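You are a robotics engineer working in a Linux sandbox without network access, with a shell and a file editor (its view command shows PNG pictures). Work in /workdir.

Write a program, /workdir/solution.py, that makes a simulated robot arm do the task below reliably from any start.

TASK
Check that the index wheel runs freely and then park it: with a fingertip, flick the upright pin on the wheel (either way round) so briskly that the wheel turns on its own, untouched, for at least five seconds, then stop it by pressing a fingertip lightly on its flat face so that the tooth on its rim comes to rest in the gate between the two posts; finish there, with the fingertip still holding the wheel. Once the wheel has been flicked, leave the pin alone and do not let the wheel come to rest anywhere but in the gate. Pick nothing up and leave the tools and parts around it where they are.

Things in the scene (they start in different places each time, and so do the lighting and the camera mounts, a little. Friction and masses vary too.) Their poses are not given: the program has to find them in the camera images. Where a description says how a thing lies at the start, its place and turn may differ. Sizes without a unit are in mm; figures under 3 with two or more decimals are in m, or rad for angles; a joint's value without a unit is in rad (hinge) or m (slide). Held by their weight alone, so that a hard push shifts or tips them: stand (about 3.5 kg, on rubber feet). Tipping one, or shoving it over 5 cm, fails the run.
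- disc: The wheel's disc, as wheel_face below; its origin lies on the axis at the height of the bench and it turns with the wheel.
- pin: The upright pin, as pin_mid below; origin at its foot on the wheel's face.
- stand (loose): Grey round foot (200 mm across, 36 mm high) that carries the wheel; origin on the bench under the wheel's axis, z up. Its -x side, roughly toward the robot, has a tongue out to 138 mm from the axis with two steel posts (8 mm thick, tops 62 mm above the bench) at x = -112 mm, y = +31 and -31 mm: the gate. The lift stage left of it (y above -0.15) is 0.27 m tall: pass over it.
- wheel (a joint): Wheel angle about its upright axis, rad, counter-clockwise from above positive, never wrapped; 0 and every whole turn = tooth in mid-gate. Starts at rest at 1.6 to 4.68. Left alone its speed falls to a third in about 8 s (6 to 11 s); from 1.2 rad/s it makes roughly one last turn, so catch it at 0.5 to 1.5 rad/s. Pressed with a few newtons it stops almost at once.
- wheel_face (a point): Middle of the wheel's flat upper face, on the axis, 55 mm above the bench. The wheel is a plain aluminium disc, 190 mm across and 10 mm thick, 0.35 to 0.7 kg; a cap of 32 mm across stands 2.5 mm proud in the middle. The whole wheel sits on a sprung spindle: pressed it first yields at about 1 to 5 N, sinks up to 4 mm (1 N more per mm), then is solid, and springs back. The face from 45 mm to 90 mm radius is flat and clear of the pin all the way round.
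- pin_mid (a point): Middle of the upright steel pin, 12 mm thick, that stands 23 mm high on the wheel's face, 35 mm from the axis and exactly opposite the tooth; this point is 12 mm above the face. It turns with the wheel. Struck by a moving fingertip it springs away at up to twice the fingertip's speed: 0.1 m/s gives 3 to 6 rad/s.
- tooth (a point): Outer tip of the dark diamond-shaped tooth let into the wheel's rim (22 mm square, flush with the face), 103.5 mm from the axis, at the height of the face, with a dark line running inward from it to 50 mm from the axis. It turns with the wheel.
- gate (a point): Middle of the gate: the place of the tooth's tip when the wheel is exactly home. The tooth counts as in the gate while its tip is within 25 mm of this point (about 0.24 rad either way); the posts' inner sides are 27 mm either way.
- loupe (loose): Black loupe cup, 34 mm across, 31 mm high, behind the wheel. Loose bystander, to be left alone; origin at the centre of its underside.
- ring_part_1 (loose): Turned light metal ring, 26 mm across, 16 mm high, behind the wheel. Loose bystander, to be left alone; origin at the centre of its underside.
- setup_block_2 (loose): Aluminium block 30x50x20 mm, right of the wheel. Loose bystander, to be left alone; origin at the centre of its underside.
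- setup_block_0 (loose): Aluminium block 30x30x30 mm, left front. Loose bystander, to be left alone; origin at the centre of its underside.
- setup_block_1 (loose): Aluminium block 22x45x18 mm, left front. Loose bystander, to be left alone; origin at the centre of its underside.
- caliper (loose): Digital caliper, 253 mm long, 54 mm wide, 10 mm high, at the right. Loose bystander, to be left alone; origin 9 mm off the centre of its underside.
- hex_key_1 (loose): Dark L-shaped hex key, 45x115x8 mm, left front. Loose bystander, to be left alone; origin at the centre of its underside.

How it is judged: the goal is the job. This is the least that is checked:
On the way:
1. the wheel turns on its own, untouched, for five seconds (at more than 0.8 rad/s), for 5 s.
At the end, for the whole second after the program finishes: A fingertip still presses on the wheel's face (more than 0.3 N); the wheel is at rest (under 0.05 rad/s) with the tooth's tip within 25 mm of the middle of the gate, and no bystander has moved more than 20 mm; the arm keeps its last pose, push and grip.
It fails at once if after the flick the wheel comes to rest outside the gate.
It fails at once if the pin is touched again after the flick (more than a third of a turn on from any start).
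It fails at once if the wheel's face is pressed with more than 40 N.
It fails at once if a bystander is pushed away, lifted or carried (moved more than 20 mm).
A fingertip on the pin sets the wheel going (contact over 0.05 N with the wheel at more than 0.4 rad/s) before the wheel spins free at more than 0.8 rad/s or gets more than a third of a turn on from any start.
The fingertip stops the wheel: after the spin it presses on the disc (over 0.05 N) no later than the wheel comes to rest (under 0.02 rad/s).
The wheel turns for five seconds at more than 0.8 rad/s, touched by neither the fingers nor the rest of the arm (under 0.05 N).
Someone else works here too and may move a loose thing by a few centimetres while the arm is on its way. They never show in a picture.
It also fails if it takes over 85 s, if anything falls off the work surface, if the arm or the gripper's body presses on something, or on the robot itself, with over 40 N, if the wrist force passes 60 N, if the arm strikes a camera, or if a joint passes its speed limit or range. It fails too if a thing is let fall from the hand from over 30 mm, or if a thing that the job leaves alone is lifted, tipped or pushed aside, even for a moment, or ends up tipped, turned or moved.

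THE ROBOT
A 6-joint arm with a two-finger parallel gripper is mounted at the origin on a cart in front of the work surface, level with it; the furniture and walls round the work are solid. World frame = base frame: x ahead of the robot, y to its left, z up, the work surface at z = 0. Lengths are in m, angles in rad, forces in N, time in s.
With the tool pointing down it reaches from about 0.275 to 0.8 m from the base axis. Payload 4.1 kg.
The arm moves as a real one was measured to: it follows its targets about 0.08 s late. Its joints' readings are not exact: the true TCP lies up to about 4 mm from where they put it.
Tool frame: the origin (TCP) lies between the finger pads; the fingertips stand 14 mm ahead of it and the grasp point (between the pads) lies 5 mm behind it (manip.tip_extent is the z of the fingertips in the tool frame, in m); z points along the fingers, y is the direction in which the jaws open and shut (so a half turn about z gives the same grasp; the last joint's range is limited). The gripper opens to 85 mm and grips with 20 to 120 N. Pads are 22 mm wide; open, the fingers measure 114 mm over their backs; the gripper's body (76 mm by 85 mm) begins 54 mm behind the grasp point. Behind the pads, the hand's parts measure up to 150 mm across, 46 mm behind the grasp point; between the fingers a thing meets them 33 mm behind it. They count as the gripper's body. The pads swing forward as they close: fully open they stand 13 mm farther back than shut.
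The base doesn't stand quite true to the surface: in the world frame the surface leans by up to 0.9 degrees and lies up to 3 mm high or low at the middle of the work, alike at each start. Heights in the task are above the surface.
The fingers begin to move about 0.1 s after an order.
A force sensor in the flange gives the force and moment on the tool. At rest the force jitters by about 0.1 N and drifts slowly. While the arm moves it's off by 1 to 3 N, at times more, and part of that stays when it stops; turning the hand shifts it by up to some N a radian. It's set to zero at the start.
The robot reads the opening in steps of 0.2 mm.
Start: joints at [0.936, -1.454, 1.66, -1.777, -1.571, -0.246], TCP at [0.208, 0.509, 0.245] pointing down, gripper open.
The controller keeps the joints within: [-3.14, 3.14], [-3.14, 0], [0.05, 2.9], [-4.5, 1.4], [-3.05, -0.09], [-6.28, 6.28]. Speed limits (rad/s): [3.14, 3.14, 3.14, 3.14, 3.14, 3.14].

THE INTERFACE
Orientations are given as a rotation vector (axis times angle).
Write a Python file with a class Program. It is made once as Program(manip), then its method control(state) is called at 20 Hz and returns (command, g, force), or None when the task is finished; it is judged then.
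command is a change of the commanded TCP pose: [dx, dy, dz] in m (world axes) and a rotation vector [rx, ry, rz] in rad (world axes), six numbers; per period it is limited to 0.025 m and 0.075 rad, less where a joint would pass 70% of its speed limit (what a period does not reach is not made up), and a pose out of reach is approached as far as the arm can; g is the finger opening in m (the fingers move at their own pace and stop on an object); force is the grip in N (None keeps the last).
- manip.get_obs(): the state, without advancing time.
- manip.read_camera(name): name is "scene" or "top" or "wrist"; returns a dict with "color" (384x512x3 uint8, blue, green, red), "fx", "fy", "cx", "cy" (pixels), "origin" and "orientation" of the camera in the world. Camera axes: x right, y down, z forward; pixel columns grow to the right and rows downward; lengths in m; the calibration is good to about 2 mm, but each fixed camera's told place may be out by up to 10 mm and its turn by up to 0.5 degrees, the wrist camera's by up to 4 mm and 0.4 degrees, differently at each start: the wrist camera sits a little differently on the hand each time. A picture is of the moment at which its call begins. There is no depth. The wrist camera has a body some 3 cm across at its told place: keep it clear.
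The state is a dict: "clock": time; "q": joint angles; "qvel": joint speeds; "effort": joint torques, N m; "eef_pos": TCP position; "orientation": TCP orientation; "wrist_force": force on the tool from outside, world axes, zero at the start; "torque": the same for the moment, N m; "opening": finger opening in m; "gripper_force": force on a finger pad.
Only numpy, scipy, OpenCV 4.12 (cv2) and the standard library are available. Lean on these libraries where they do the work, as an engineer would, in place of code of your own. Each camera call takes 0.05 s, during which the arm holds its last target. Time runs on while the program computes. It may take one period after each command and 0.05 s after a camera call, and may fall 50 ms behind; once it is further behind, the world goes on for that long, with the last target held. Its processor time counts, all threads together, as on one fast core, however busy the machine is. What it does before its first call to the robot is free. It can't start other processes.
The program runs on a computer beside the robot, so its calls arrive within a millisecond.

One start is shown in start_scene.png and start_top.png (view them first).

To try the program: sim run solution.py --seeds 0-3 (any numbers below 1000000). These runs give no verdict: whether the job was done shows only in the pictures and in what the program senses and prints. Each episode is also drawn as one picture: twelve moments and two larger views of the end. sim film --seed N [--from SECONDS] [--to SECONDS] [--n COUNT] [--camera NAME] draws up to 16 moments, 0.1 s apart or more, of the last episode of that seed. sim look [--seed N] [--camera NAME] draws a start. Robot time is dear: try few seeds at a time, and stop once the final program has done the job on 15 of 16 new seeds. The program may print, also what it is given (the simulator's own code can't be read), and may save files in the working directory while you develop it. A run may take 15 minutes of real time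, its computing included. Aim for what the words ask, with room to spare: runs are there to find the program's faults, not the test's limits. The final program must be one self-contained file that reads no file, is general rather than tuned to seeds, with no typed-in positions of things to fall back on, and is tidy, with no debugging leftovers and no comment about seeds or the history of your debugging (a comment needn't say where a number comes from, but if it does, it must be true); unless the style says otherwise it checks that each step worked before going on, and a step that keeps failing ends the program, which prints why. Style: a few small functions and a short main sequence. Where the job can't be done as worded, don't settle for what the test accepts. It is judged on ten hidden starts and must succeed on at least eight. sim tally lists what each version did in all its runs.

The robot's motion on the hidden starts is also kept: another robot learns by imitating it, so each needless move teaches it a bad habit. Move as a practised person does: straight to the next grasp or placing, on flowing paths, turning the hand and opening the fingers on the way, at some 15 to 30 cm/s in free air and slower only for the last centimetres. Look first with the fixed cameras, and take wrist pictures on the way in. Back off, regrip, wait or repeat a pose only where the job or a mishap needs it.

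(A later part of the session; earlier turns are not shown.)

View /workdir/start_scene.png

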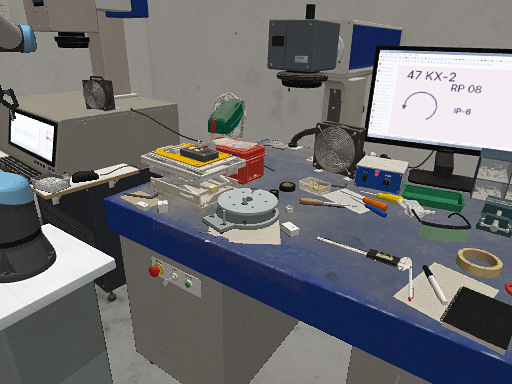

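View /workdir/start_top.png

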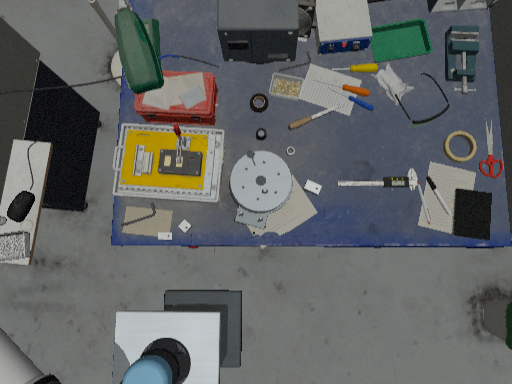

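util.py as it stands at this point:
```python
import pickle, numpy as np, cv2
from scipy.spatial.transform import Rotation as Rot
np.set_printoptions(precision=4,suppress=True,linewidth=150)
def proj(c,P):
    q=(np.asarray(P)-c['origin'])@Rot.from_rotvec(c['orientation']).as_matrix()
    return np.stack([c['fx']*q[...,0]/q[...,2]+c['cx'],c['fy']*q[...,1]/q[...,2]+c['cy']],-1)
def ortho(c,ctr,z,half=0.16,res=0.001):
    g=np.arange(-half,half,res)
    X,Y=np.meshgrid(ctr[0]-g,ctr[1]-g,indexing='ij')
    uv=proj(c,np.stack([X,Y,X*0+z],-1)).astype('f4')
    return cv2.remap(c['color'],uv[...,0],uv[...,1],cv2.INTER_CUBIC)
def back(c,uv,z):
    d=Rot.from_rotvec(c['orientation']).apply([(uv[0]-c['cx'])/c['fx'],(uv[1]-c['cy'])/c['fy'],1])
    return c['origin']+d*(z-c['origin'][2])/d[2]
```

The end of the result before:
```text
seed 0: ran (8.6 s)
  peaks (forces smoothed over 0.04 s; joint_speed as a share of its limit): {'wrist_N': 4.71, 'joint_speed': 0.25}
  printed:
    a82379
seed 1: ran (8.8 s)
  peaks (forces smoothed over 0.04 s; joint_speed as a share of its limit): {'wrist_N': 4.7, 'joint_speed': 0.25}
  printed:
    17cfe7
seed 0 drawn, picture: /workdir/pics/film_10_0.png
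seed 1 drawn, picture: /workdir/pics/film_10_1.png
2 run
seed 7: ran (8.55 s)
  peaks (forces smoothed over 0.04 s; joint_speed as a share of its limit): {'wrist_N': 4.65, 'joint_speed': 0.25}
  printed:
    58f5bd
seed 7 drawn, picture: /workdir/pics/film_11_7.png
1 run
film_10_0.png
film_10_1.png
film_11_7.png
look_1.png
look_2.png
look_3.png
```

```bash
cd /workdir; cat > t2.py <<'E'
from util import *
rows=[]
for n in('a82379','17cfe7','58f5bd'):
    log,fr,c=pickle.load(open(f'data/p_{n}.pk','rb'))
    w=[f for f in fr if f['name']=='wrist']
    print([(round(f['st']['clock'],2),round(f['st']['eef_pos'][2],3)) for f in w])
    rows.append(cv2.hconcat([w[i]['color'] for i in(1,3,5,-1)]))
    for st,cmd in log[-55:]: print(round(st['clock'],2),cmd*1000,(st['eef_pos']-cmd)*1000,st['wrist_force'])
cv2.imwrite('/tmp/z.png',cv2.vconcat(rows))
E
python3 t2.py
```

View /tmp/z.png

View /workdir/pics/film_11_7.png

```text
[(3.05, np.float64(0.328)), (3.25, np.float64(0.313)), (3.45, np.float64(0.282)), (3.65, np.float64(0.248)), (3.85, np.float64(0.215)), (4.05, np.float64(0.184)), (4.25, np.float64(0.154)), (4.45, np.float64(0.124)), (4.65, np.float64(0.096)), (6.3, np.float64(0.065))]
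4.35 [ 543.9372 -361.5109  121.3562] [-0.0881  1.4112 21.0237] [ 0.0249 -9.9753  3.3161]
4.4 [ 543.9491 -361.9843  113.8711] [ 0.3386  0.9449 20.0033] [-0.9666 -9.1361  0.2471]
4.45 [ 543.973  -362.9311   98.9011] [-0.0015  1.6222 25.4086] [ 0.549  -8.6854 -1.6642]
4.55 [ 543.9823 -363.2984   93.0929] [-0.0742  1.3151 19.3922] [ 0.779  -8.0601  3.4319]
4.6 [ 543.9898 -363.596    88.3874] [ 0.3084  0.6831 15.713 ] [ 1.0714 -9.1206 -0.5957]
4.65 [ 544. -364.   82.] [-0.1114  0.9889 13.5891] [ 0.6478 -9.495  -1.846 ]
4.75 [ 544.   -364.     81.25] [-0.184   0.5339  6.4526] [ -0.3339 -10.215    2.1035]
4.9 [ 544.  -364.    80.5] [-0.11    0.0874  1.2519] [ 0.1995 -9.5391  0.1785]
4.95 [ 544.   -364.     79.75] [-0.0332  0.0422  1.6039] [ 0.2078 -9.2913  0.1277]
5.0 [ 544. -364.   79.] [-0.0059  0.0031  1.7029] [ 0.0357 -9.6601  0.2356]
5.05 [ 544.   -364.     78.25] [0.0249 0.0379 1.7607] [-0.1998 -9.6924  0.2197]
5.1 [ 544.  -364.    77.5] [0.0065 0.0234 1.7642] [-0.4202 -9.547  -0.2342]
5.15 [ 544.   -364.     76.75] [0.0062 0.0237 1.774 ] [-0.8166 -9.7774 -0.2959]
5.2 [ 544. -364.   76.] [0.009  0.0099 1.7698] [ -0.3073 -10.0331  -0.1582]
5.25 [ 544.   -364.     75.25] [-0.0023  0.0238  1.734 ] [ -0.2295 -10.5093   0.3768]
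5.3 [ 544.  -364.    74.5] [-0.0012  0.0357  1.7256] [ 0.379  -9.5614 -0.1491]
5.35 [ 544.   -364.     73.75] [-0.0032  0.0333  1.753 ] [ 0.1785 -9.1368  0.7687]
5.4 [ 544. -364.   73.] [0.0154 0.0452 1.7434] [-0.3111 -9.0466 -0.3661]
5.45 [ 544.   -364.     72.25] [0.0024 0.0255 1.7451] [-0.1525 -9.6398  0.4575]
5.5 [ 544.  -364.    71.5] [0.0055 0.0288 1.751 ] [-0.4105 -9.8463 -0.0498]
5.55 [ 544.   -364.     70.75] [-0.0111  0.0061  1.7628] [ 0.1013 -9.5545  0.8284]
5.6 [ 544. -364.   70.] [0.008  0.0153 1.751 ] [-0.296  -9.7326  0.2144]
5.65 [ 544.   -364.     69.25] [-0.0031  0.0003  1.7406] [-0.4514 -9.3945  0.5005]
5.7 [ 544.  -364.    68.5] [0.013  0.0124 1.7589] [-0.1935 -9.6097  0.2916]
5.75 [ 544.   -364.     67.75] [0.0005 0.01   1.7787] [ 0.2418 -9.8437  0.3046]
5.8 [ 544. -364.   67.] [-0.008   0.0162  1.7412] [ 0.1431 -9.435   0.1277]
5.85 [ 544.   -364.     66.25] [0.0048 0.045  1.7384] [ 0.1488 -9.5601 -0.0008]
5.9 [ 544.  -364.    65.5] [0.0012 0.0113 1.772 ] [ 0.0863 -9.9972  0.5632]
5.95 [ 544.   -364.     64.75] [-0.0066 -0.0096  1.7853] [ 0.6385 -9.6874  0.3281]
6.0 [ 544.   -364.     64.75] [ 0.0274 -0.0709  1.0898] [ 0.4375 -9.5767  3.2598]
6.05 [ 544.   -364.     64.75] [ 0.0871 -0.1096  0.5597] [-0.1377 -9.7695  3.0748]
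6.1 [ 544.   -364.     64.75] [ 0.1175 -0.1318  0.3304] [-0.0178 -9.2456  3.2389]
6.15 [ 544.   -364.     64.75] [ 0.1143 -0.1219  0.3148] [ 0.1667 -9.5804  3.0519]
6.2 [ 544.   -364.     64.75] [ 0.1424 -0.1263  0.329 ] [ 0.0233 -9.3822  3.2669]
6.25 [ 544.   -364.     64.75] [ 0.153  -0.1416  0.3723] [-0.1258 -9.3697  3.1949]
6.3 [ 544.   -364.     71.75] [ 0.1397 -0.1455 -6.6665] [-0.1278 -9.4891  3.1277]
6.4 [ 544.   -364.     71.75] [-0.012  -0.004  -6.0244] [-0.0316 -9.9295 -1.3543]
6.45 [ 544.   -364.     71.75] [-0.1536  0.1121 -2.6998] [-0.2361 -9.0322  0.7519]
6.5 [ 544.   -364.     71.75] [ 0.132  -0.1092 -0.3227] [-0.4371 -9.6108  0.6403]
6.55 [ 544.   -364.     71.75] [ 0.117  -0.0871  0.1509] [-0.2136 -9.7835 -0.1022]
6.6 [ 544.   -364.     71.75] [ 0.0615 -0.0328  0.1277] [-0.0678 -9.6995 -0.1587]
6.65 [ 544.   -364.     71.75] [0.0288 0.0205 0.0791] [-0.0621 -9.5744 -0.4767]
6.7 [ 544.   -364.     71.75] [-0.0001 -0.0183  0.0487] [ 0.0262 -9.4038 -0.197 ]
6.75 [ 544.   -364.     71.75] [0.007  0.0119 0.041 ] [ 0.1881 -9.2431  0.0949]
6.8 [ 544.   -364.     68.25] [0.0029 0.0096 3.5285] [-0.0528 -9.3211  0.0422]
6.85 [ 544.   -364.     64.75] [ 0.0753 -0.0291  6.6667] [ 0.5815 -9.5378  1.5522]
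6.9 [ 544.   -364.     64.75] [ 0.1303 -0.1648  4.6116] [-0.5152 -9.7715  2.1238]
6.95 [ 544.   -364.     64.75] [ 0.0469 -0.0066  1.6442] [-0.3773 -9.5335 -0.4426]
7.0 [ 544.   -364.     64.75] [-0.0621 -0.0544  0.3425] [-0.2048 -9.8259  2.6831]
7.05 [ 544.   -364.     64.75] [ 0.0432 -0.0934  0.2098] [ -0.0105 -10.0592   3.3105]
7.1 [ 544.   -364.     64.75] [ 0.1195 -0.1294  0.282 ] [-0.1594 -9.2908  3.2927]
7.15 [ 544.   -364.     64.75] [ 0.1431 -0.1336  0.2914] [-0.3402 -9.5233  3.0487]
7.2 [ 544.   -364.     64.75] [ 0.126  -0.1494  0.3339] [-0.1925 -9.3029  3.0528]
7.25 [ 544.   -364.     64.75] [ 0.1247 -0.1368  0.3482] [-0.3324 -9.5263  2.9781]
7.3 [ 544.   -364.     64.75] [ 0.1449 -0.1354  0.34  ] [-0.1259 -9.3883  3.1362]
[(2.95, np.float64(0.328)), (3.15, np.float64(0.312)), (3.35, np.float64(0.284)), (3.55, np.float64(0.254)), (3.8, np.float64(0.217)), (4.0, np.float64(0.188)), (4.2, np.float64(0.158)), (4.4, np.float64(0.128)), (4.6, np.float64(0.099)), (4.8, np.float64(0.081)), (6.5, np.float64(0.064))]
4.55 [ 480.9559 -381.0609   91.2047] [ 0.2548  1.3359 16.9227] [-2.5655  4.2915  0.814 ]
4.6 [ 480.9969 -381.9341   82.6457] [-0.1494  1.7614 16.6669] [-3.6765  3.9203 -0.225 ]
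4.7 [ 481.0091 -382.1931   80.1071] [-0.1986  1.1848 10.1905] [-4.2867  3.8722  1.6188]
4.75 [ 481.0129 -382.2745   79.3095] [0.0641 0.4925 6.2078] [-4.0173  4.5056  0.0652]
4.8 [ 481. -382.   82.] [-0.084   0.0168 -0.5263] [-4.5251  4.5313 -0.6133]
4.9 [ 481.   -382.     81.25] [-0.1904 -0.0461 -1.881 ] [-4.8436  4.2825 -0.621 ]
5.05 [ 481.  -382.    80.5] [ 0.0618 -0.082   1.456 ] [-4.8612  4.3573  0.4146]
5.1 [ 481.   -382.     79.75] [ 0.0429 -0.0537  1.7648] [-4.666   4.8531 -0.1952]
5.15 [ 481. -382.   79.] [ 0.0511 -0.0374  1.8259] [-4.5831  4.3983  0.5893]
5.2 [ 481.   -382.     78.25] [ 0.021  -0.0052  1.779 ] [-4.7763  4.6823  0.2084]
5.25 [ 481.  -382.    77.5] [-0.0118 -0.0104  1.7585] [-4.9041  4.8121 -0.4598]
5.3 [ 481.   -382.     76.75] [ 0.0027 -0.0348  1.7466] [-4.7788  4.2065  0.2881]
5.35 [ 481. -382.   76.] [ 0.0057 -0.042   1.7752] [-4.8358  4.1087  0.1784]
5.4 [ 481.   -382.     75.25] [0.0025 0.0013 1.7269] [-4.8697  4.0414  0.108 ]
5.45 [ 481.  -382.    74.5] [ 0.0048 -0.013   1.7567] [-4.7725  4.1849  0.0897]
5.5 [ 481.   -382.     73.75] [ 0.0264 -0.0005  1.7671] [-4.7802  4.0255  0.2731]
5.55 [ 481. -382.   73.] [ 0.0073 -0.0096  1.7514] [-4.4204  4.3675  0.4438]
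5.6 [ 481.   -382.     72.25] [ 0.0118 -0.0068  1.745 ] [-5.0296  4.8013  0.0285]
5.65 [ 481.  -382.    71.5] [ 0.0054 -0.0038  1.7382] [-4.7768  4.5002 -0.2625]
5.7 [ 481.   -382.     70.75] [0.0057 0.0038 1.7192] [-4.9232  4.3236 -0.0425]
5.75 [ 481. -382.   70.] [0.0067 0.0304 1.7449] [-4.6309  5.1249  0.1234]
5.8 [ 481.   -382.     69.25] [ 0.0087 -0.003   1.7586] [-4.6222  4.3741  0.2642]
5.85 [ 481.  -382.    68.5] [-0.0031  0.0033  1.7348] [-4.8219  4.459   0.1935]
5.9 [ 481.   -382.     67.75] [-0.0023 -0.0027  1.773 ] [-5.0502  4.7357  0.2006]
5.95 [ 481. -382.   67.] [ 0.001  -0.0361  1.7618] [-5.3101  4.7302 -0.1212]
6.0 [ 481.   -382.     66.25] [-0.0055  0.0062  1.7341] [-5.7036  3.8882  0.513 ]
6.05 [ 481.  -382.    65.5] [ 0.0136 -0.0288  1.7722] [-4.5338  4.3306  0.5514]
6.1 [ 481.   -382.     64.75] [ 0.021  -0.0216  1.7808] [-4.9077  4.7098  0.522 ]
6.15 [ 481. -382.   64.] [ 0.031  -0.0767  1.8071] [-4.7993  4.5441  1.5845]
6.2 [ 481. -382.   64.] [ 0.0607 -0.0986  1.1498] [-5.2958  4.7618  2.6542]
6.25 [ 481. -382.   64.] [ 0.0779 -0.1298  0.5323] [-5.0511  4.6863  2.9368]
6.3 [ 481. -382.   64.] [ 0.0673 -0.1215  0.2577] [-5.0547  4.2392  2.7139]
6.35 [ 481. -382.   64.] [ 0.0721 -0.1603  0.2473] [-5.1993  4.164   2.6935]
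6.4 [ 481. -382.   64.] [ 0.1    -0.1702  0.2464] [-5.2305  4.3393  3.1582]
6.45 [ 481. -382.   64.] [ 0.1045 -0.1756  0.2817] [-5.2009  4.3118  2.9532]
6.5 [ 481. -382.   71.] [ 0.0977 -0.1706 -6.7102] [-5.2334  4.3833  3.0436]
6.6 [ 481. -382.   71.] [-0.0324 -0.0112 -6.0975] [-4.5474  4.4672 -1.8399]
6.65 [ 481. -382.   71.] [-0.1336  0.1076 -2.6894] [-4.8933  4.0383  1.1078]
6.7 [ 481. -382.   71.] [ 0.1251 -0.1634 -0.346 ] [-5.4413  3.4126  1.0644]
6.75 [ 481. -382.   71.] [ 0.1109 -0.1394  0.1361] [-4.649   4.5611  0.0338]
6.8 [ 481. -382.   71.] [ 0.0633 -0.0625  0.1123] [-4.9091  4.5817 -0.7162]
6.85 [ 481. -382.   71.] [ 0.0285 -0.026   0.043 ] [-4.7394  4.6069 -0.2688]
6.9 [ 481. -382.   71.] [ 0.0005 -0.024   0.0326] [-4.8442  4.5216 -0.3002]
6.95 [ 481. -382.   71.] [ 0.0093 -0.0236  0.037 ] [-4.6581  4.6843 -0.3863]
7.0 [ 481.  -382.    67.5] [ 0.0005 -0.0112  3.525 ] [-4.7282  4.6183 -0.2502]
7.05 [ 481. -382.   64.] [ 0.0641 -0.0879  6.6985] [-4.2631  4.3458  0.6397]
7.1 [ 481. -382.   64.] [ 0.1511 -0.1597  4.5847] [-5.1669  4.7032  0.8533]
7.15 [ 481. -382.   64.] [ 0.028  -0.0585  1.6164] [-6.3863  3.0299  1.4724]
7.2 [ 481. -382.   64.] [-0.0438  0.0273  0.3046] [-5.4304  3.9356  2.0741]
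7.25 [ 481. -382.   64.] [-0.0006 -0.0704  0.1213] [-4.9862  4.0714  2.9523]
7.3 [ 481. -382.   64.] [ 0.0902 -0.163   0.2205] [-5.0278  4.1222  2.7485]
7.35 [ 481. -382.   64.] [ 0.1154 -0.122   0.2399] [-5.1536  4.0462  3.0125]
7.4 [ 481. -382.   64.] [ 0.0932 -0.1387  0.2579] [-4.7033  4.28    3.0125]
7.45 [ 481. -382.   64.] [ 0.1093 -0.1621  0.2778] [-4.7262  4.2363  2.9876]
7.5 [ 481. -382.   64.] [ 0.1144 -0.1814  0.2786] [-5.0013  4.4887  3.2373]
[(3.0, np.float64(0.328)), (3.2, np.float64(0.312)), (3.4, np.float64(0.278)), (3.65, np.float64(0.228)), (3.85, np.float64(0.197)), (4.05, np.float64(0.168)), (4.25, np.float64(0.138)), (4.45, np.float64(0.108)), (4.65, np.float64(0.085)), (6.25, np.float64(0.066))]
4.25 [ 522.9463 -313.5673  112.3025] [-0.0474  2.0273 25.3328] [-2.4145 -2.6467 -1.6807]
4.35 [ 522.9595 -314.1675  104.8266] [-0.1139  1.7453 21.0318] [-2.8263 -1.6797  4.4376]
4.4 [ 522.9715 -314.709    98.0807] [ 0.3625  1.1876 19.2062] [-1.5039 -3.8543 -0.2635]
4.45 [ 522.9916 -315.6181   86.7567] [-0.0425  1.67   21.0605] [-1.7405 -0.9672 -1.8349]
4.55 [ 522.9985 -315.9326   82.8391] [-0.1608  1.2228 14.1857] [-2.4236 -1.5362  3.1251]
4.6 [ 523.0024 -316.1071   80.6659] [0.1648 0.576  9.9251] [-3.021  -2.0786 -0.8669]
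4.65 [ 523. -316.   82.] [-0.201  0.339  2.585] [-3.273  -1.9842 -1.8357]
4.75 [ 523.   -316.     81.25] [-0.2316  0.0766 -0.6085] [-2.565  -2.3273 -0.5322]
4.9 [ 523.  -316.    80.5] [ 0.0176 -0.0633  1.4014] [-2.5993 -2.198   0.7451]
4.95 [ 523.   -316.     79.75] [ 0.0262 -0.0487  1.7239] [-2.4369 -2.0725  0.3538]
5.0 [ 523. -316.   79.] [ 0.0117 -0.0064  1.7532] [-2.6023 -2.0447  0.8356]
5.05 [ 523.   -316.     78.25] [ 0.0021 -0.0058  1.7599] [-2.7622 -1.9273  0.3252]
5.1 [ 523.  -316.    77.5] [-0.0248 -0.0226  1.7458] [-2.7938 -1.4958  0.5139]
5.15 [ 523.   -316.     76.75] [ 0.0005 -0.0197  1.726 ] [-2.4605 -2.6067  0.1507]
5.2 [ 523. -316.   76.] [-0.0116  0.0061  1.7473] [-2.8219 -2.2144  0.4643]
5.25 [ 523.   -316.     75.25] [-0.0184 -0.0301  1.756 ] [-2.3572 -2.5626  0.5105]
5.3 [ 523.  -316.    74.5] [-0.007  -0.0095  1.7655] [-2.9167 -2.6101  0.0338]
5.35 [ 523.   -316.     73.75] [ 0.0154 -0.0198  1.7917] [-2.8814 -2.7623 -0.0907]
5.4 [ 523. -316.   73.] [-0.0444 -0.0008  1.6884] [-2.4473 -2.2037  0.0942]
5.45 [ 523.   -316.     72.25] [-0.0181 -0.0174  1.7379] [-2.4138 -1.7891  0.4128]
5.5 [ 523.  -316.    71.5] [-0.0077  0.008   1.7181] [-2.8096 -1.9674  0.2903]
5.55 [ 523.   -316.     70.75] [-0.0099 -0.011   1.7445] [-2.7287 -1.8677  0.2431]
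5.6 [ 523. -316.   70.] [-0.0287 -0.0159  1.7357] [-2.6573 -1.8631 -0.2344]
5.65 [ 523.   -316.     69.25] [-0.0122 -0.0075  1.7222] [-2.7945 -2.4347  0.1761]
5.7 [ 523.  -316.    68.5] [-0.0094 -0.0258  1.7305] [-2.1486 -2.4624 -0.2927]
5.75 [ 523.   -316.     67.75] [-0.018  -0.0064  1.7357] [-2.626  -2.1307  0.6796]
5.8 [ 523. -316.   67.] [-0.0109 -0.0355  1.7377] [-2.8579 -2.1101  0.2854]
5.85 [ 523.   -316.     66.25] [-0.005  -0.0274  1.7737] [-2.9987 -2.2132  0.8043]
5.9 [ 523.  -316.    65.5] [-0.0319 -0.0072  1.7327] [-2.7482 -2.0625  0.3691]
5.95 [ 523.  -316.    65.5] [-0.0268 -0.0251  1.0032] [-3.8228 -3.3567  2.113 ]
6.0 [ 523.  -316.    65.5] [ 0.062  -0.19    0.5595] [-2.5322 -2.6242  3.0878]
6.05 [ 523.  -316.    65.5] [ 0.0785 -0.183   0.3044] [-2.6209 -2.3809  3.3276]
6.1 [ 523.  -316.    65.5] [ 0.0945 -0.1953  0.2611] [-3.1161 -2.6592  3.903 ]
6.15 [ 523.  -316.    65.5] [ 0.1131 -0.1593  0.3011] [-2.4395 -2.2452  3.7279]
6.2 [ 523.  -316.    65.5] [ 0.1378 -0.2128  0.3401] [-2.6708 -2.4378  3.7254]
6.25 [ 523.  -316.    72.5] [ 0.1322 -0.203  -6.6831] [-2.9409 -2.2716  3.7829]
6.35 [ 523.  -316.    72.5] [-0.0325 -0.089  -6.0527] [-2.3481 -2.9111 -0.1606]
6.4 [ 523.  -316.    72.5] [-0.1374  0.0871 -2.657 ] [-2.119  -2.1521  0.8908]
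6.45 [ 523.  -316.    72.5] [ 0.1315 -0.1553 -0.3602] [-2.2122 -2.0292  0.9526]
6.5 [ 523.  -316.    72.5] [ 0.0939 -0.1223  0.1162] [-2.4556 -2.4166  0.3678]
6.55 [ 523.  -316.    72.5] [ 0.0171 -0.0443  0.0923] [-2.3451 -2.123   0.0505]
6.6 [ 523.  -316.    72.5] [ 0.0159 -0.0388  0.079 ] [-2.4863 -2.3985  0.2518]
6.65 [ 523.  -316.    72.5] [-0.0341 -0.0095  0.0075] [-2.1032 -1.9306  0.3568]
6.7 [ 523.  -316.    72.5] [-0.01   -0.0028 -0.0001] [-2.4971 -2.3666  0.3896]
6.75 [ 523. -316.   69.] [-0.0189 -0.0154  3.5162] [-2.5573 -2.3102  0.1024]
6.8 [ 523.  -316.    65.5] [ 0.0371 -0.0846  6.6713] [-2.6825 -2.5634  1.5859]
6.85 [ 523.  -316.    65.5] [ 0.1489 -0.1212  4.5833] [-2.2199 -2.9354  0.745 ]
6.9 [ 523.  -316.    65.5] [-0.0032 -0.0416  1.5961] [-2.7552 -2.1293 -1.082 ]
6.95 [ 523.  -316.    65.5] [-0.0605 -0.1381  0.3669] [-3.0683 -2.9653  3.0446]
7.0 [ 523.  -316.    65.5] [ 0.0485 -0.1487  0.1835] [-3.0153 -2.7768  3.5757]
7.05 [ 523.  -316.    65.5] [ 0.0777 -0.1465  0.1932] [-2.9736 -2.4242  3.7224]
7.1 [ 523.  -316.    65.5] [ 0.0893 -0.1804  0.2641] [-2.8915 -2.2652  3.5932]
7.15 [ 523.  -316.    65.5] [ 0.123  -0.18    0.3032] [-3.274  -2.7031  3.6953]
7.2 [ 523.  -316.    65.5] [ 0.1245 -0.1788  0.3325] [-2.8898 -2.3695  3.5884]
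7.25 [ 523.  -316.    65.5] [ 0.1094 -0.2096  0.316 ] [-2.8878 -2.5482  3.5687]
```

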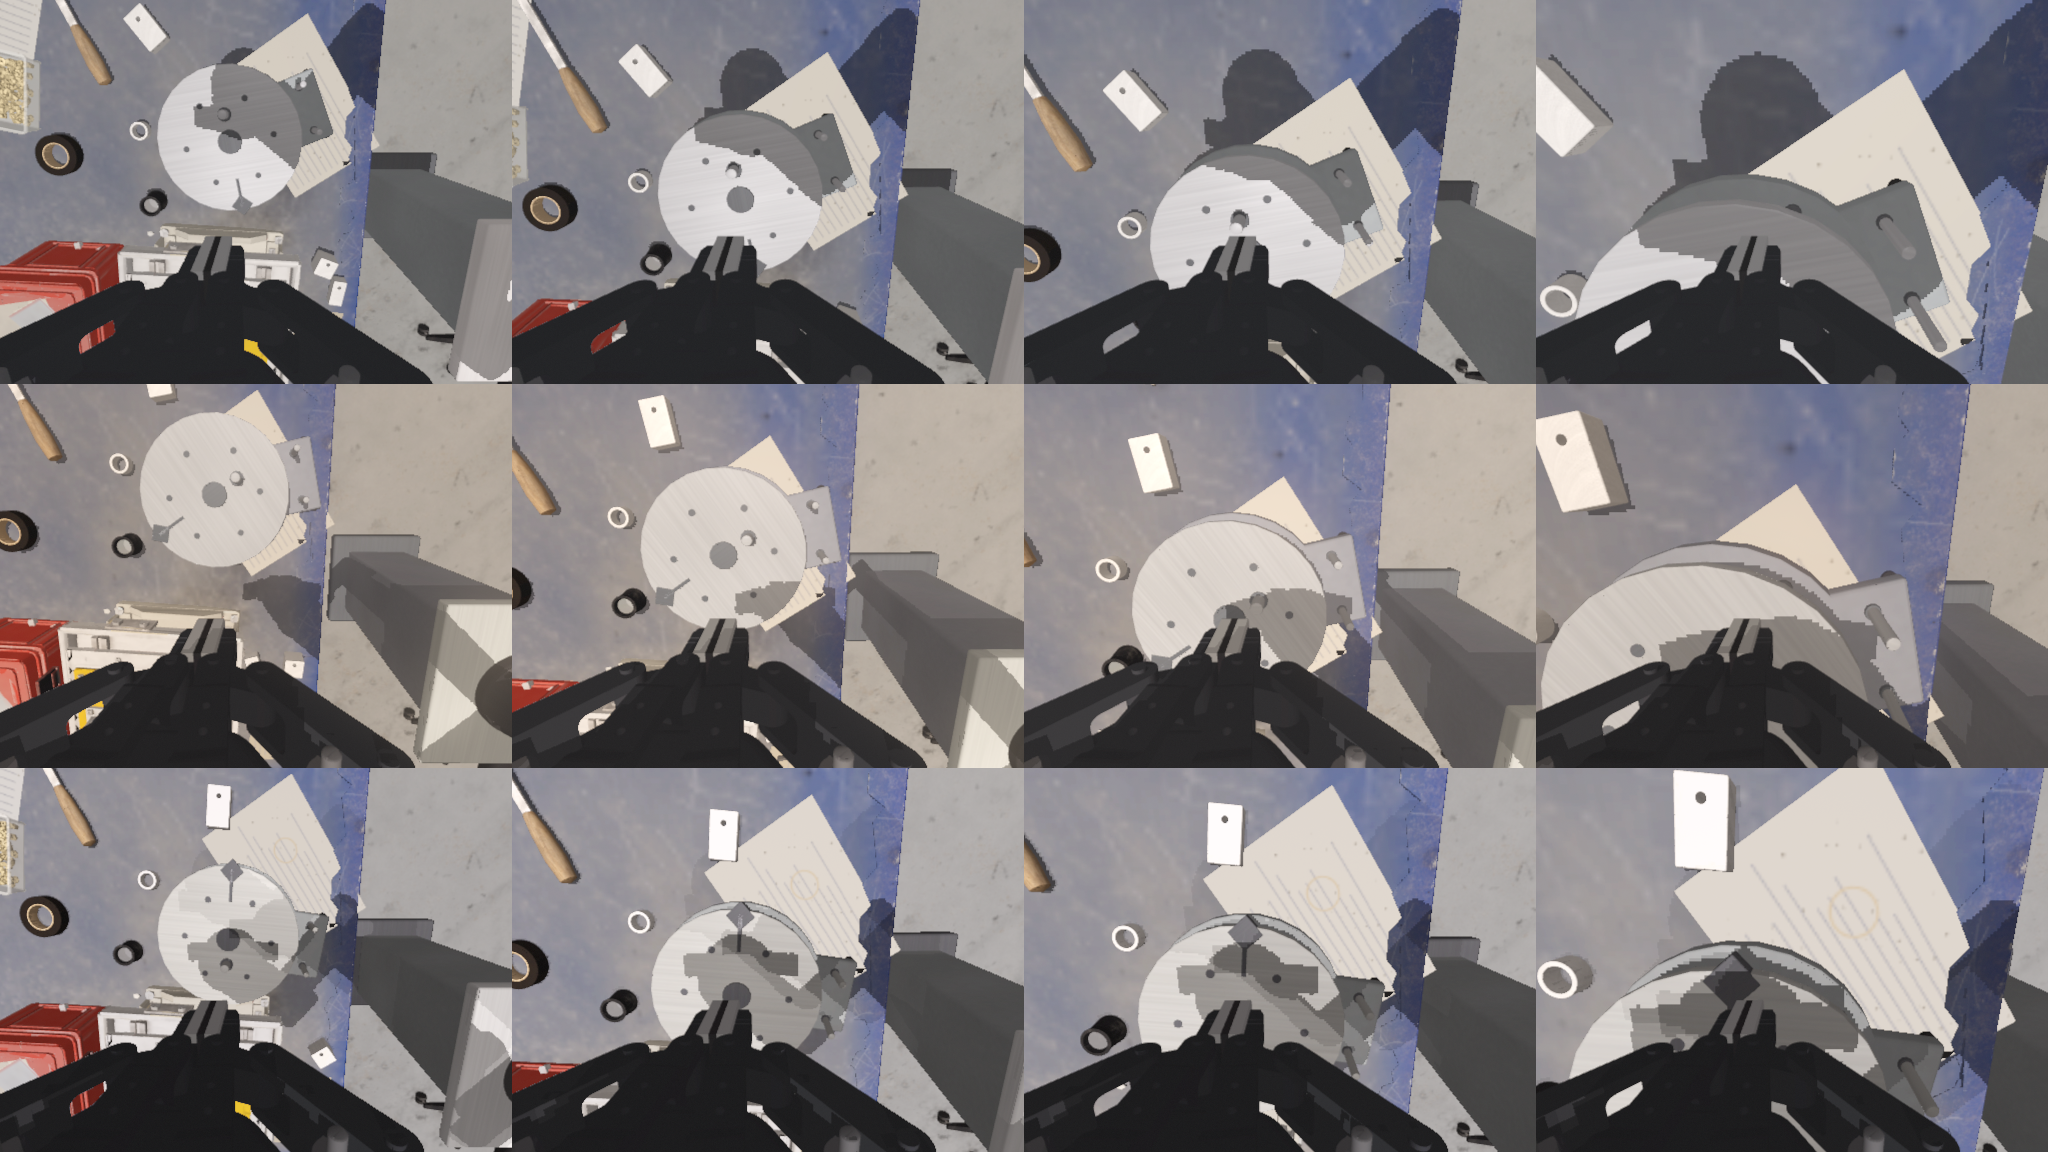

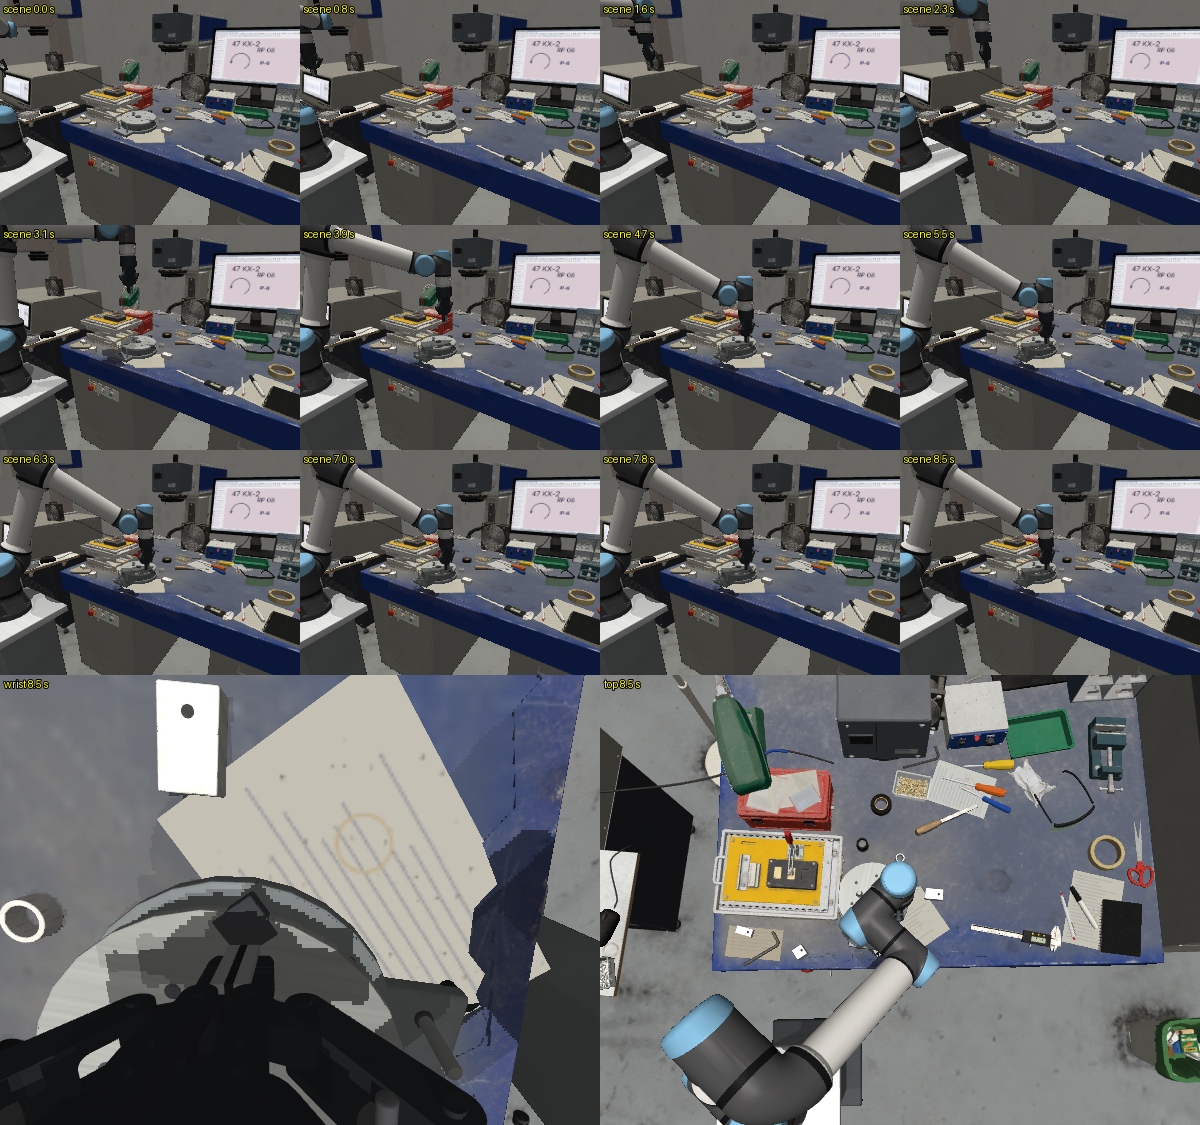

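```bash
cd /workdir; cat > vis.py <<'E'
import cv2, numpy as np
from scipy.signal import fftconvolve
from scipy.spatial.transform import Rotation
FACE_Z=0.055
def shade(frame, xy, z):
    """Log brightness at world points given as x + iy and z; NaN outside the picture."""
    points = np.stack(np.broadcast_arrays(xy.real, xy.imag, z), -1) - frame["origin"]
    x, y, depth = np.moveaxis(points @ Rotation.from_rotvec(frame["orientation"]).as_matrix(), -1, 0)
    u = np.float32(frame["fx"] * x / depth + frame["cx"])
    v = np.float32(frame["fy"] * y / depth + frame["cy"])
    grey = np.log(np.float32(cv2.cvtColor(frame["color"], cv2.COLOR_BGR2GRAY)) + 10)
    return cv2.remap(cv2.GaussianBlur(grey, (0, 0), 0.6), u, v, cv2.INTER_LINEAR, borderValue=np.nan)
def square(half, cell):
    n=round(half / cell)
    side = np.arange(-n, n + 1) * cell
    return side + 1j * side[:, None]
def find_axis(frame, near, reach, cell, z=FACE_Z):
    grid = near + square(reach + 0.1, cell)
    gy, gx = np.nan_to_num(np.gradient(shade(frame, grid, z)))
    edge = (gx + 1j * gy) / np.hypot(np.hypot(gx, gy), 0.03)
    offset = square(0.1, cell)
    score = 0
    for radius, power in ((0.016, 1), (0.095, 2)):
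        ring = np.exp(-0.5 * ((abs(offset) - radius) / cell) ** 2)
        kernel = ring / ring.sum() * np.exp(-1j * power * np.angle(-offset))
        score = score + fftconvolve(edge ** power, kernel, "same").real
    return grid.flat[score.argmax()], score.max(), score
def find_tooth(frame, axis, z=FACE_Z):
    angles = np.arange(0, 2 * np.pi, 0.01)
    radius = np.arange(0.052, 0.089, 0.002)
    half_width = np.maximum(0.002, radius - 0.0725) + 0.004
    turn = np.exp(1j * angles)[:, None]
    left, middle, right = (shade(frame, axis + turn * (radius + 1j * s * half_width), z) for s in (1, 0, -1))
    score = np.nan_to_num(np.minimum(left, right) - middle).clip(-0.3, 0.3).mean(1)
    from scipy.ndimage import gaussian_filter1d
    score = gaussian_filter1d(score, 2, mode="wrap")
    return angles[score.argmax()], score.max(), score
E
cat > t3.py <<'E'
from util import *; from vis import *; import time
def second(s,r):
    s=np.float32(s).copy(); i=np.unravel_index(s.argmax(),s.shape)
    if s.ndim==2: cv2.circle(s,(int(i[1]),int(i[0])),r,0,-1)
    else: s=np.roll(s,-i[0])[r:-r]
    return s.max()
for i in range(8):
    d=pickle.load(open(f'data/s{i}.pk','rb'));t=time.time();a,s,S=find_axis(d['top'],0.5-0.2j,0.45,0.003);t=time.time()-t
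    th,q,Q=find_tooth(d['top'],a); print('%.4f %.4f s %.2f/%.2f t %.3f | %.2f %.2f/%.2f'%(a.real,a.imag,s,second(S,5),t,th,q,second(Q,15)))
ims=[]
for n in('a82379','17cfe7','58f5bd'):
    log,fr,c=pickle.load(open(f'data/p_{n}.pk','rb'));print(c)
    for k,f in enumerate([f for f in fr if f['name']=='wrist']):
        t=time.time();a,s,S=find_axis(f,complex(*c),0.06,0.0015);t=time.time()-t
        th,q,Q=find_tooth(f,a); print('z %.3f %.4f %.4f s %.2f/%.2f t %.3f | %.2f %.2f/%.2f'%(f['st']['eef_pos'][2],a.real,a.imag,s,second(S,5),t,th,q,second(Q,15)))
        if k==2: ims.append((f,a))
rows=[cv2.hconcat([ortho(f,(a.real,a.imag),z,0.15,0.0005) for f,a in ims]) for z in(0.052,0.012)]
cv2.imwrite('/tmp/z.png',cv2.vconcat(rows))
E
python3 t3.py
```

View /tmp/z.png

```text
0.5030 -0.3170 s 1.61/0.85 t 0.024 | 0.61 0.22/0.05
0.5750 -0.3050 s 1.65/0.88 t 0.020 | 0.33 0.24/0.05
0.5660 -0.2990 s 1.65/0.85 t 0.018 | 1.75 0.20/0.05
0.5330 -0.3050 s 1.61/0.86 t 0.019 | 5.41 0.26/0.06
0.5210 -0.2780 s 1.56/0.82 t 0.022 | 0.94 0.22/0.05
0.5060 -0.2780 s 1.56/0.85 t 0.020 | 6.04 0.25/0.06
0.5060 -0.3020 s 1.64/0.86 t 0.019 | 0.23 0.23/0.05
0.5420 -0.2510 s 1.56/0.79 t 0.018 | 4.63 0.22/0.06
[ 0.564 -0.299]
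z 0.328 0.5595 -0.2915 s 1.48/0.60 t 0.012 | 1.76 0.28/0.07
z 0.313 0.5580 -0.2915 s 1.47/0.56 t 0.011 | 1.74 0.28/0.07
z 0.282 0.5580 -0.2930 s 1.48/0.64 t 0.011 | 1.74 0.27/0.07
z 0.248 0.5580 -0.2930 s 1.39/0.63 t 0.012 | 1.27 0.28/0.07
z 0.215 0.5580 -0.2930 s 0.91/0.47 t 0.012 | 0.18 0.07/0.06
z 0.184 0.5565 -0.2945 s 0.67/0.41 t 0.011 | 5.43 0.06/0.05
z 0.154 0.5565 -0.2930 s 0.48/0.43 t 0.011 | 5.41 0.06/0.03
z 0.124 0.5115 -0.2915 s 0.38/0.37 t 0.011 | 5.13 0.02/0.00
z 0.096 0.4590 -0.3470 s 0.41/0.38 t 0.011 | 5.71 0.05/0.02
z 0.065 0.4605 -0.3485 s 0.40/0.39 t 0.011 | 5.70 0.07/0.02
[ 0.501 -0.317]
z 0.328 0.5115 -0.3215 s 1.31/0.71 t 0.011 | 0.60 0.27/0.06
z 0.312 0.5115 -0.3215 s 1.32/0.71 t 0.009 | 0.59 0.27/0.06
z 0.284 0.5115 -0.3215 s 1.31/0.69 t 0.009 | 0.59 0.27/0.06
z 0.254 0.5115 -0.3230 s 1.34/0.73 t 0.009 | 0.61 0.27/0.08
z 0.217 0.5115 -0.3230 s 1.26/0.71 t 0.010 | 0.61 0.27/0.11
z 0.188 0.5115 -0.3230 s 0.74/0.56 t 0.010 | 5.30 0.06/0.06
z 0.158 0.6120 -0.2840 s 0.54/0.42 t 0.009 | 3.83 0.06/0.05
z 0.128 0.5115 -0.3230 s 0.47/0.45 t 0.010 | 0.26 0.10/0.06
z 0.099 0.4560 -0.3275 s 0.40/0.39 t 0.010 | 2.48 0.03/0.02
z 0.081 0.4425 -0.2990 s 0.44/0.39 t 0.010 | 0.23 0.03/0.00
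z 0.064 0.4875 -0.3740 s 0.38/0.33 t 0.010 | 0.32 0.14/0.06
[ 0.543 -0.251]
z 0.328 0.5400 -0.2450 s 1.43/0.69 t 0.012 | 4.64 0.28/0.07
z 0.312 0.5400 -0.2450 s 1.45/0.75 t 0.011 | 4.64 0.28/0.07
z 0.278 0.5400 -0.2450 s 1.33/0.79 t 0.011 | 4.64 0.28/0.24
z 0.228 0.5400 -0.2465 s 0.96/0.76 t 0.011 | 4.64 0.28/0.07
z 0.197 0.5400 -0.2465 s 0.80/0.75 t 0.012 | 4.64 0.27/0.08
z 0.168 0.6735 -0.2345 s 0.69/0.63 t 0.011 | 1.20 0.02/0.02
z 0.138 0.6570 -0.2510 s 0.55/0.48 t 0.011 | 3.66 0.05/0.01
z 0.108 0.6495 -0.2525 s 0.47/0.44 t 0.011 | 3.73 0.04/0.01
z 0.085 0.4815 -0.2300 s 0.49/0.46 t 0.011 | 4.07 0.07/0.02
z 0.066 0.4080 -0.3395 s 0.44/0.37 t 0.011 | 0.99 0.05/0.03
```

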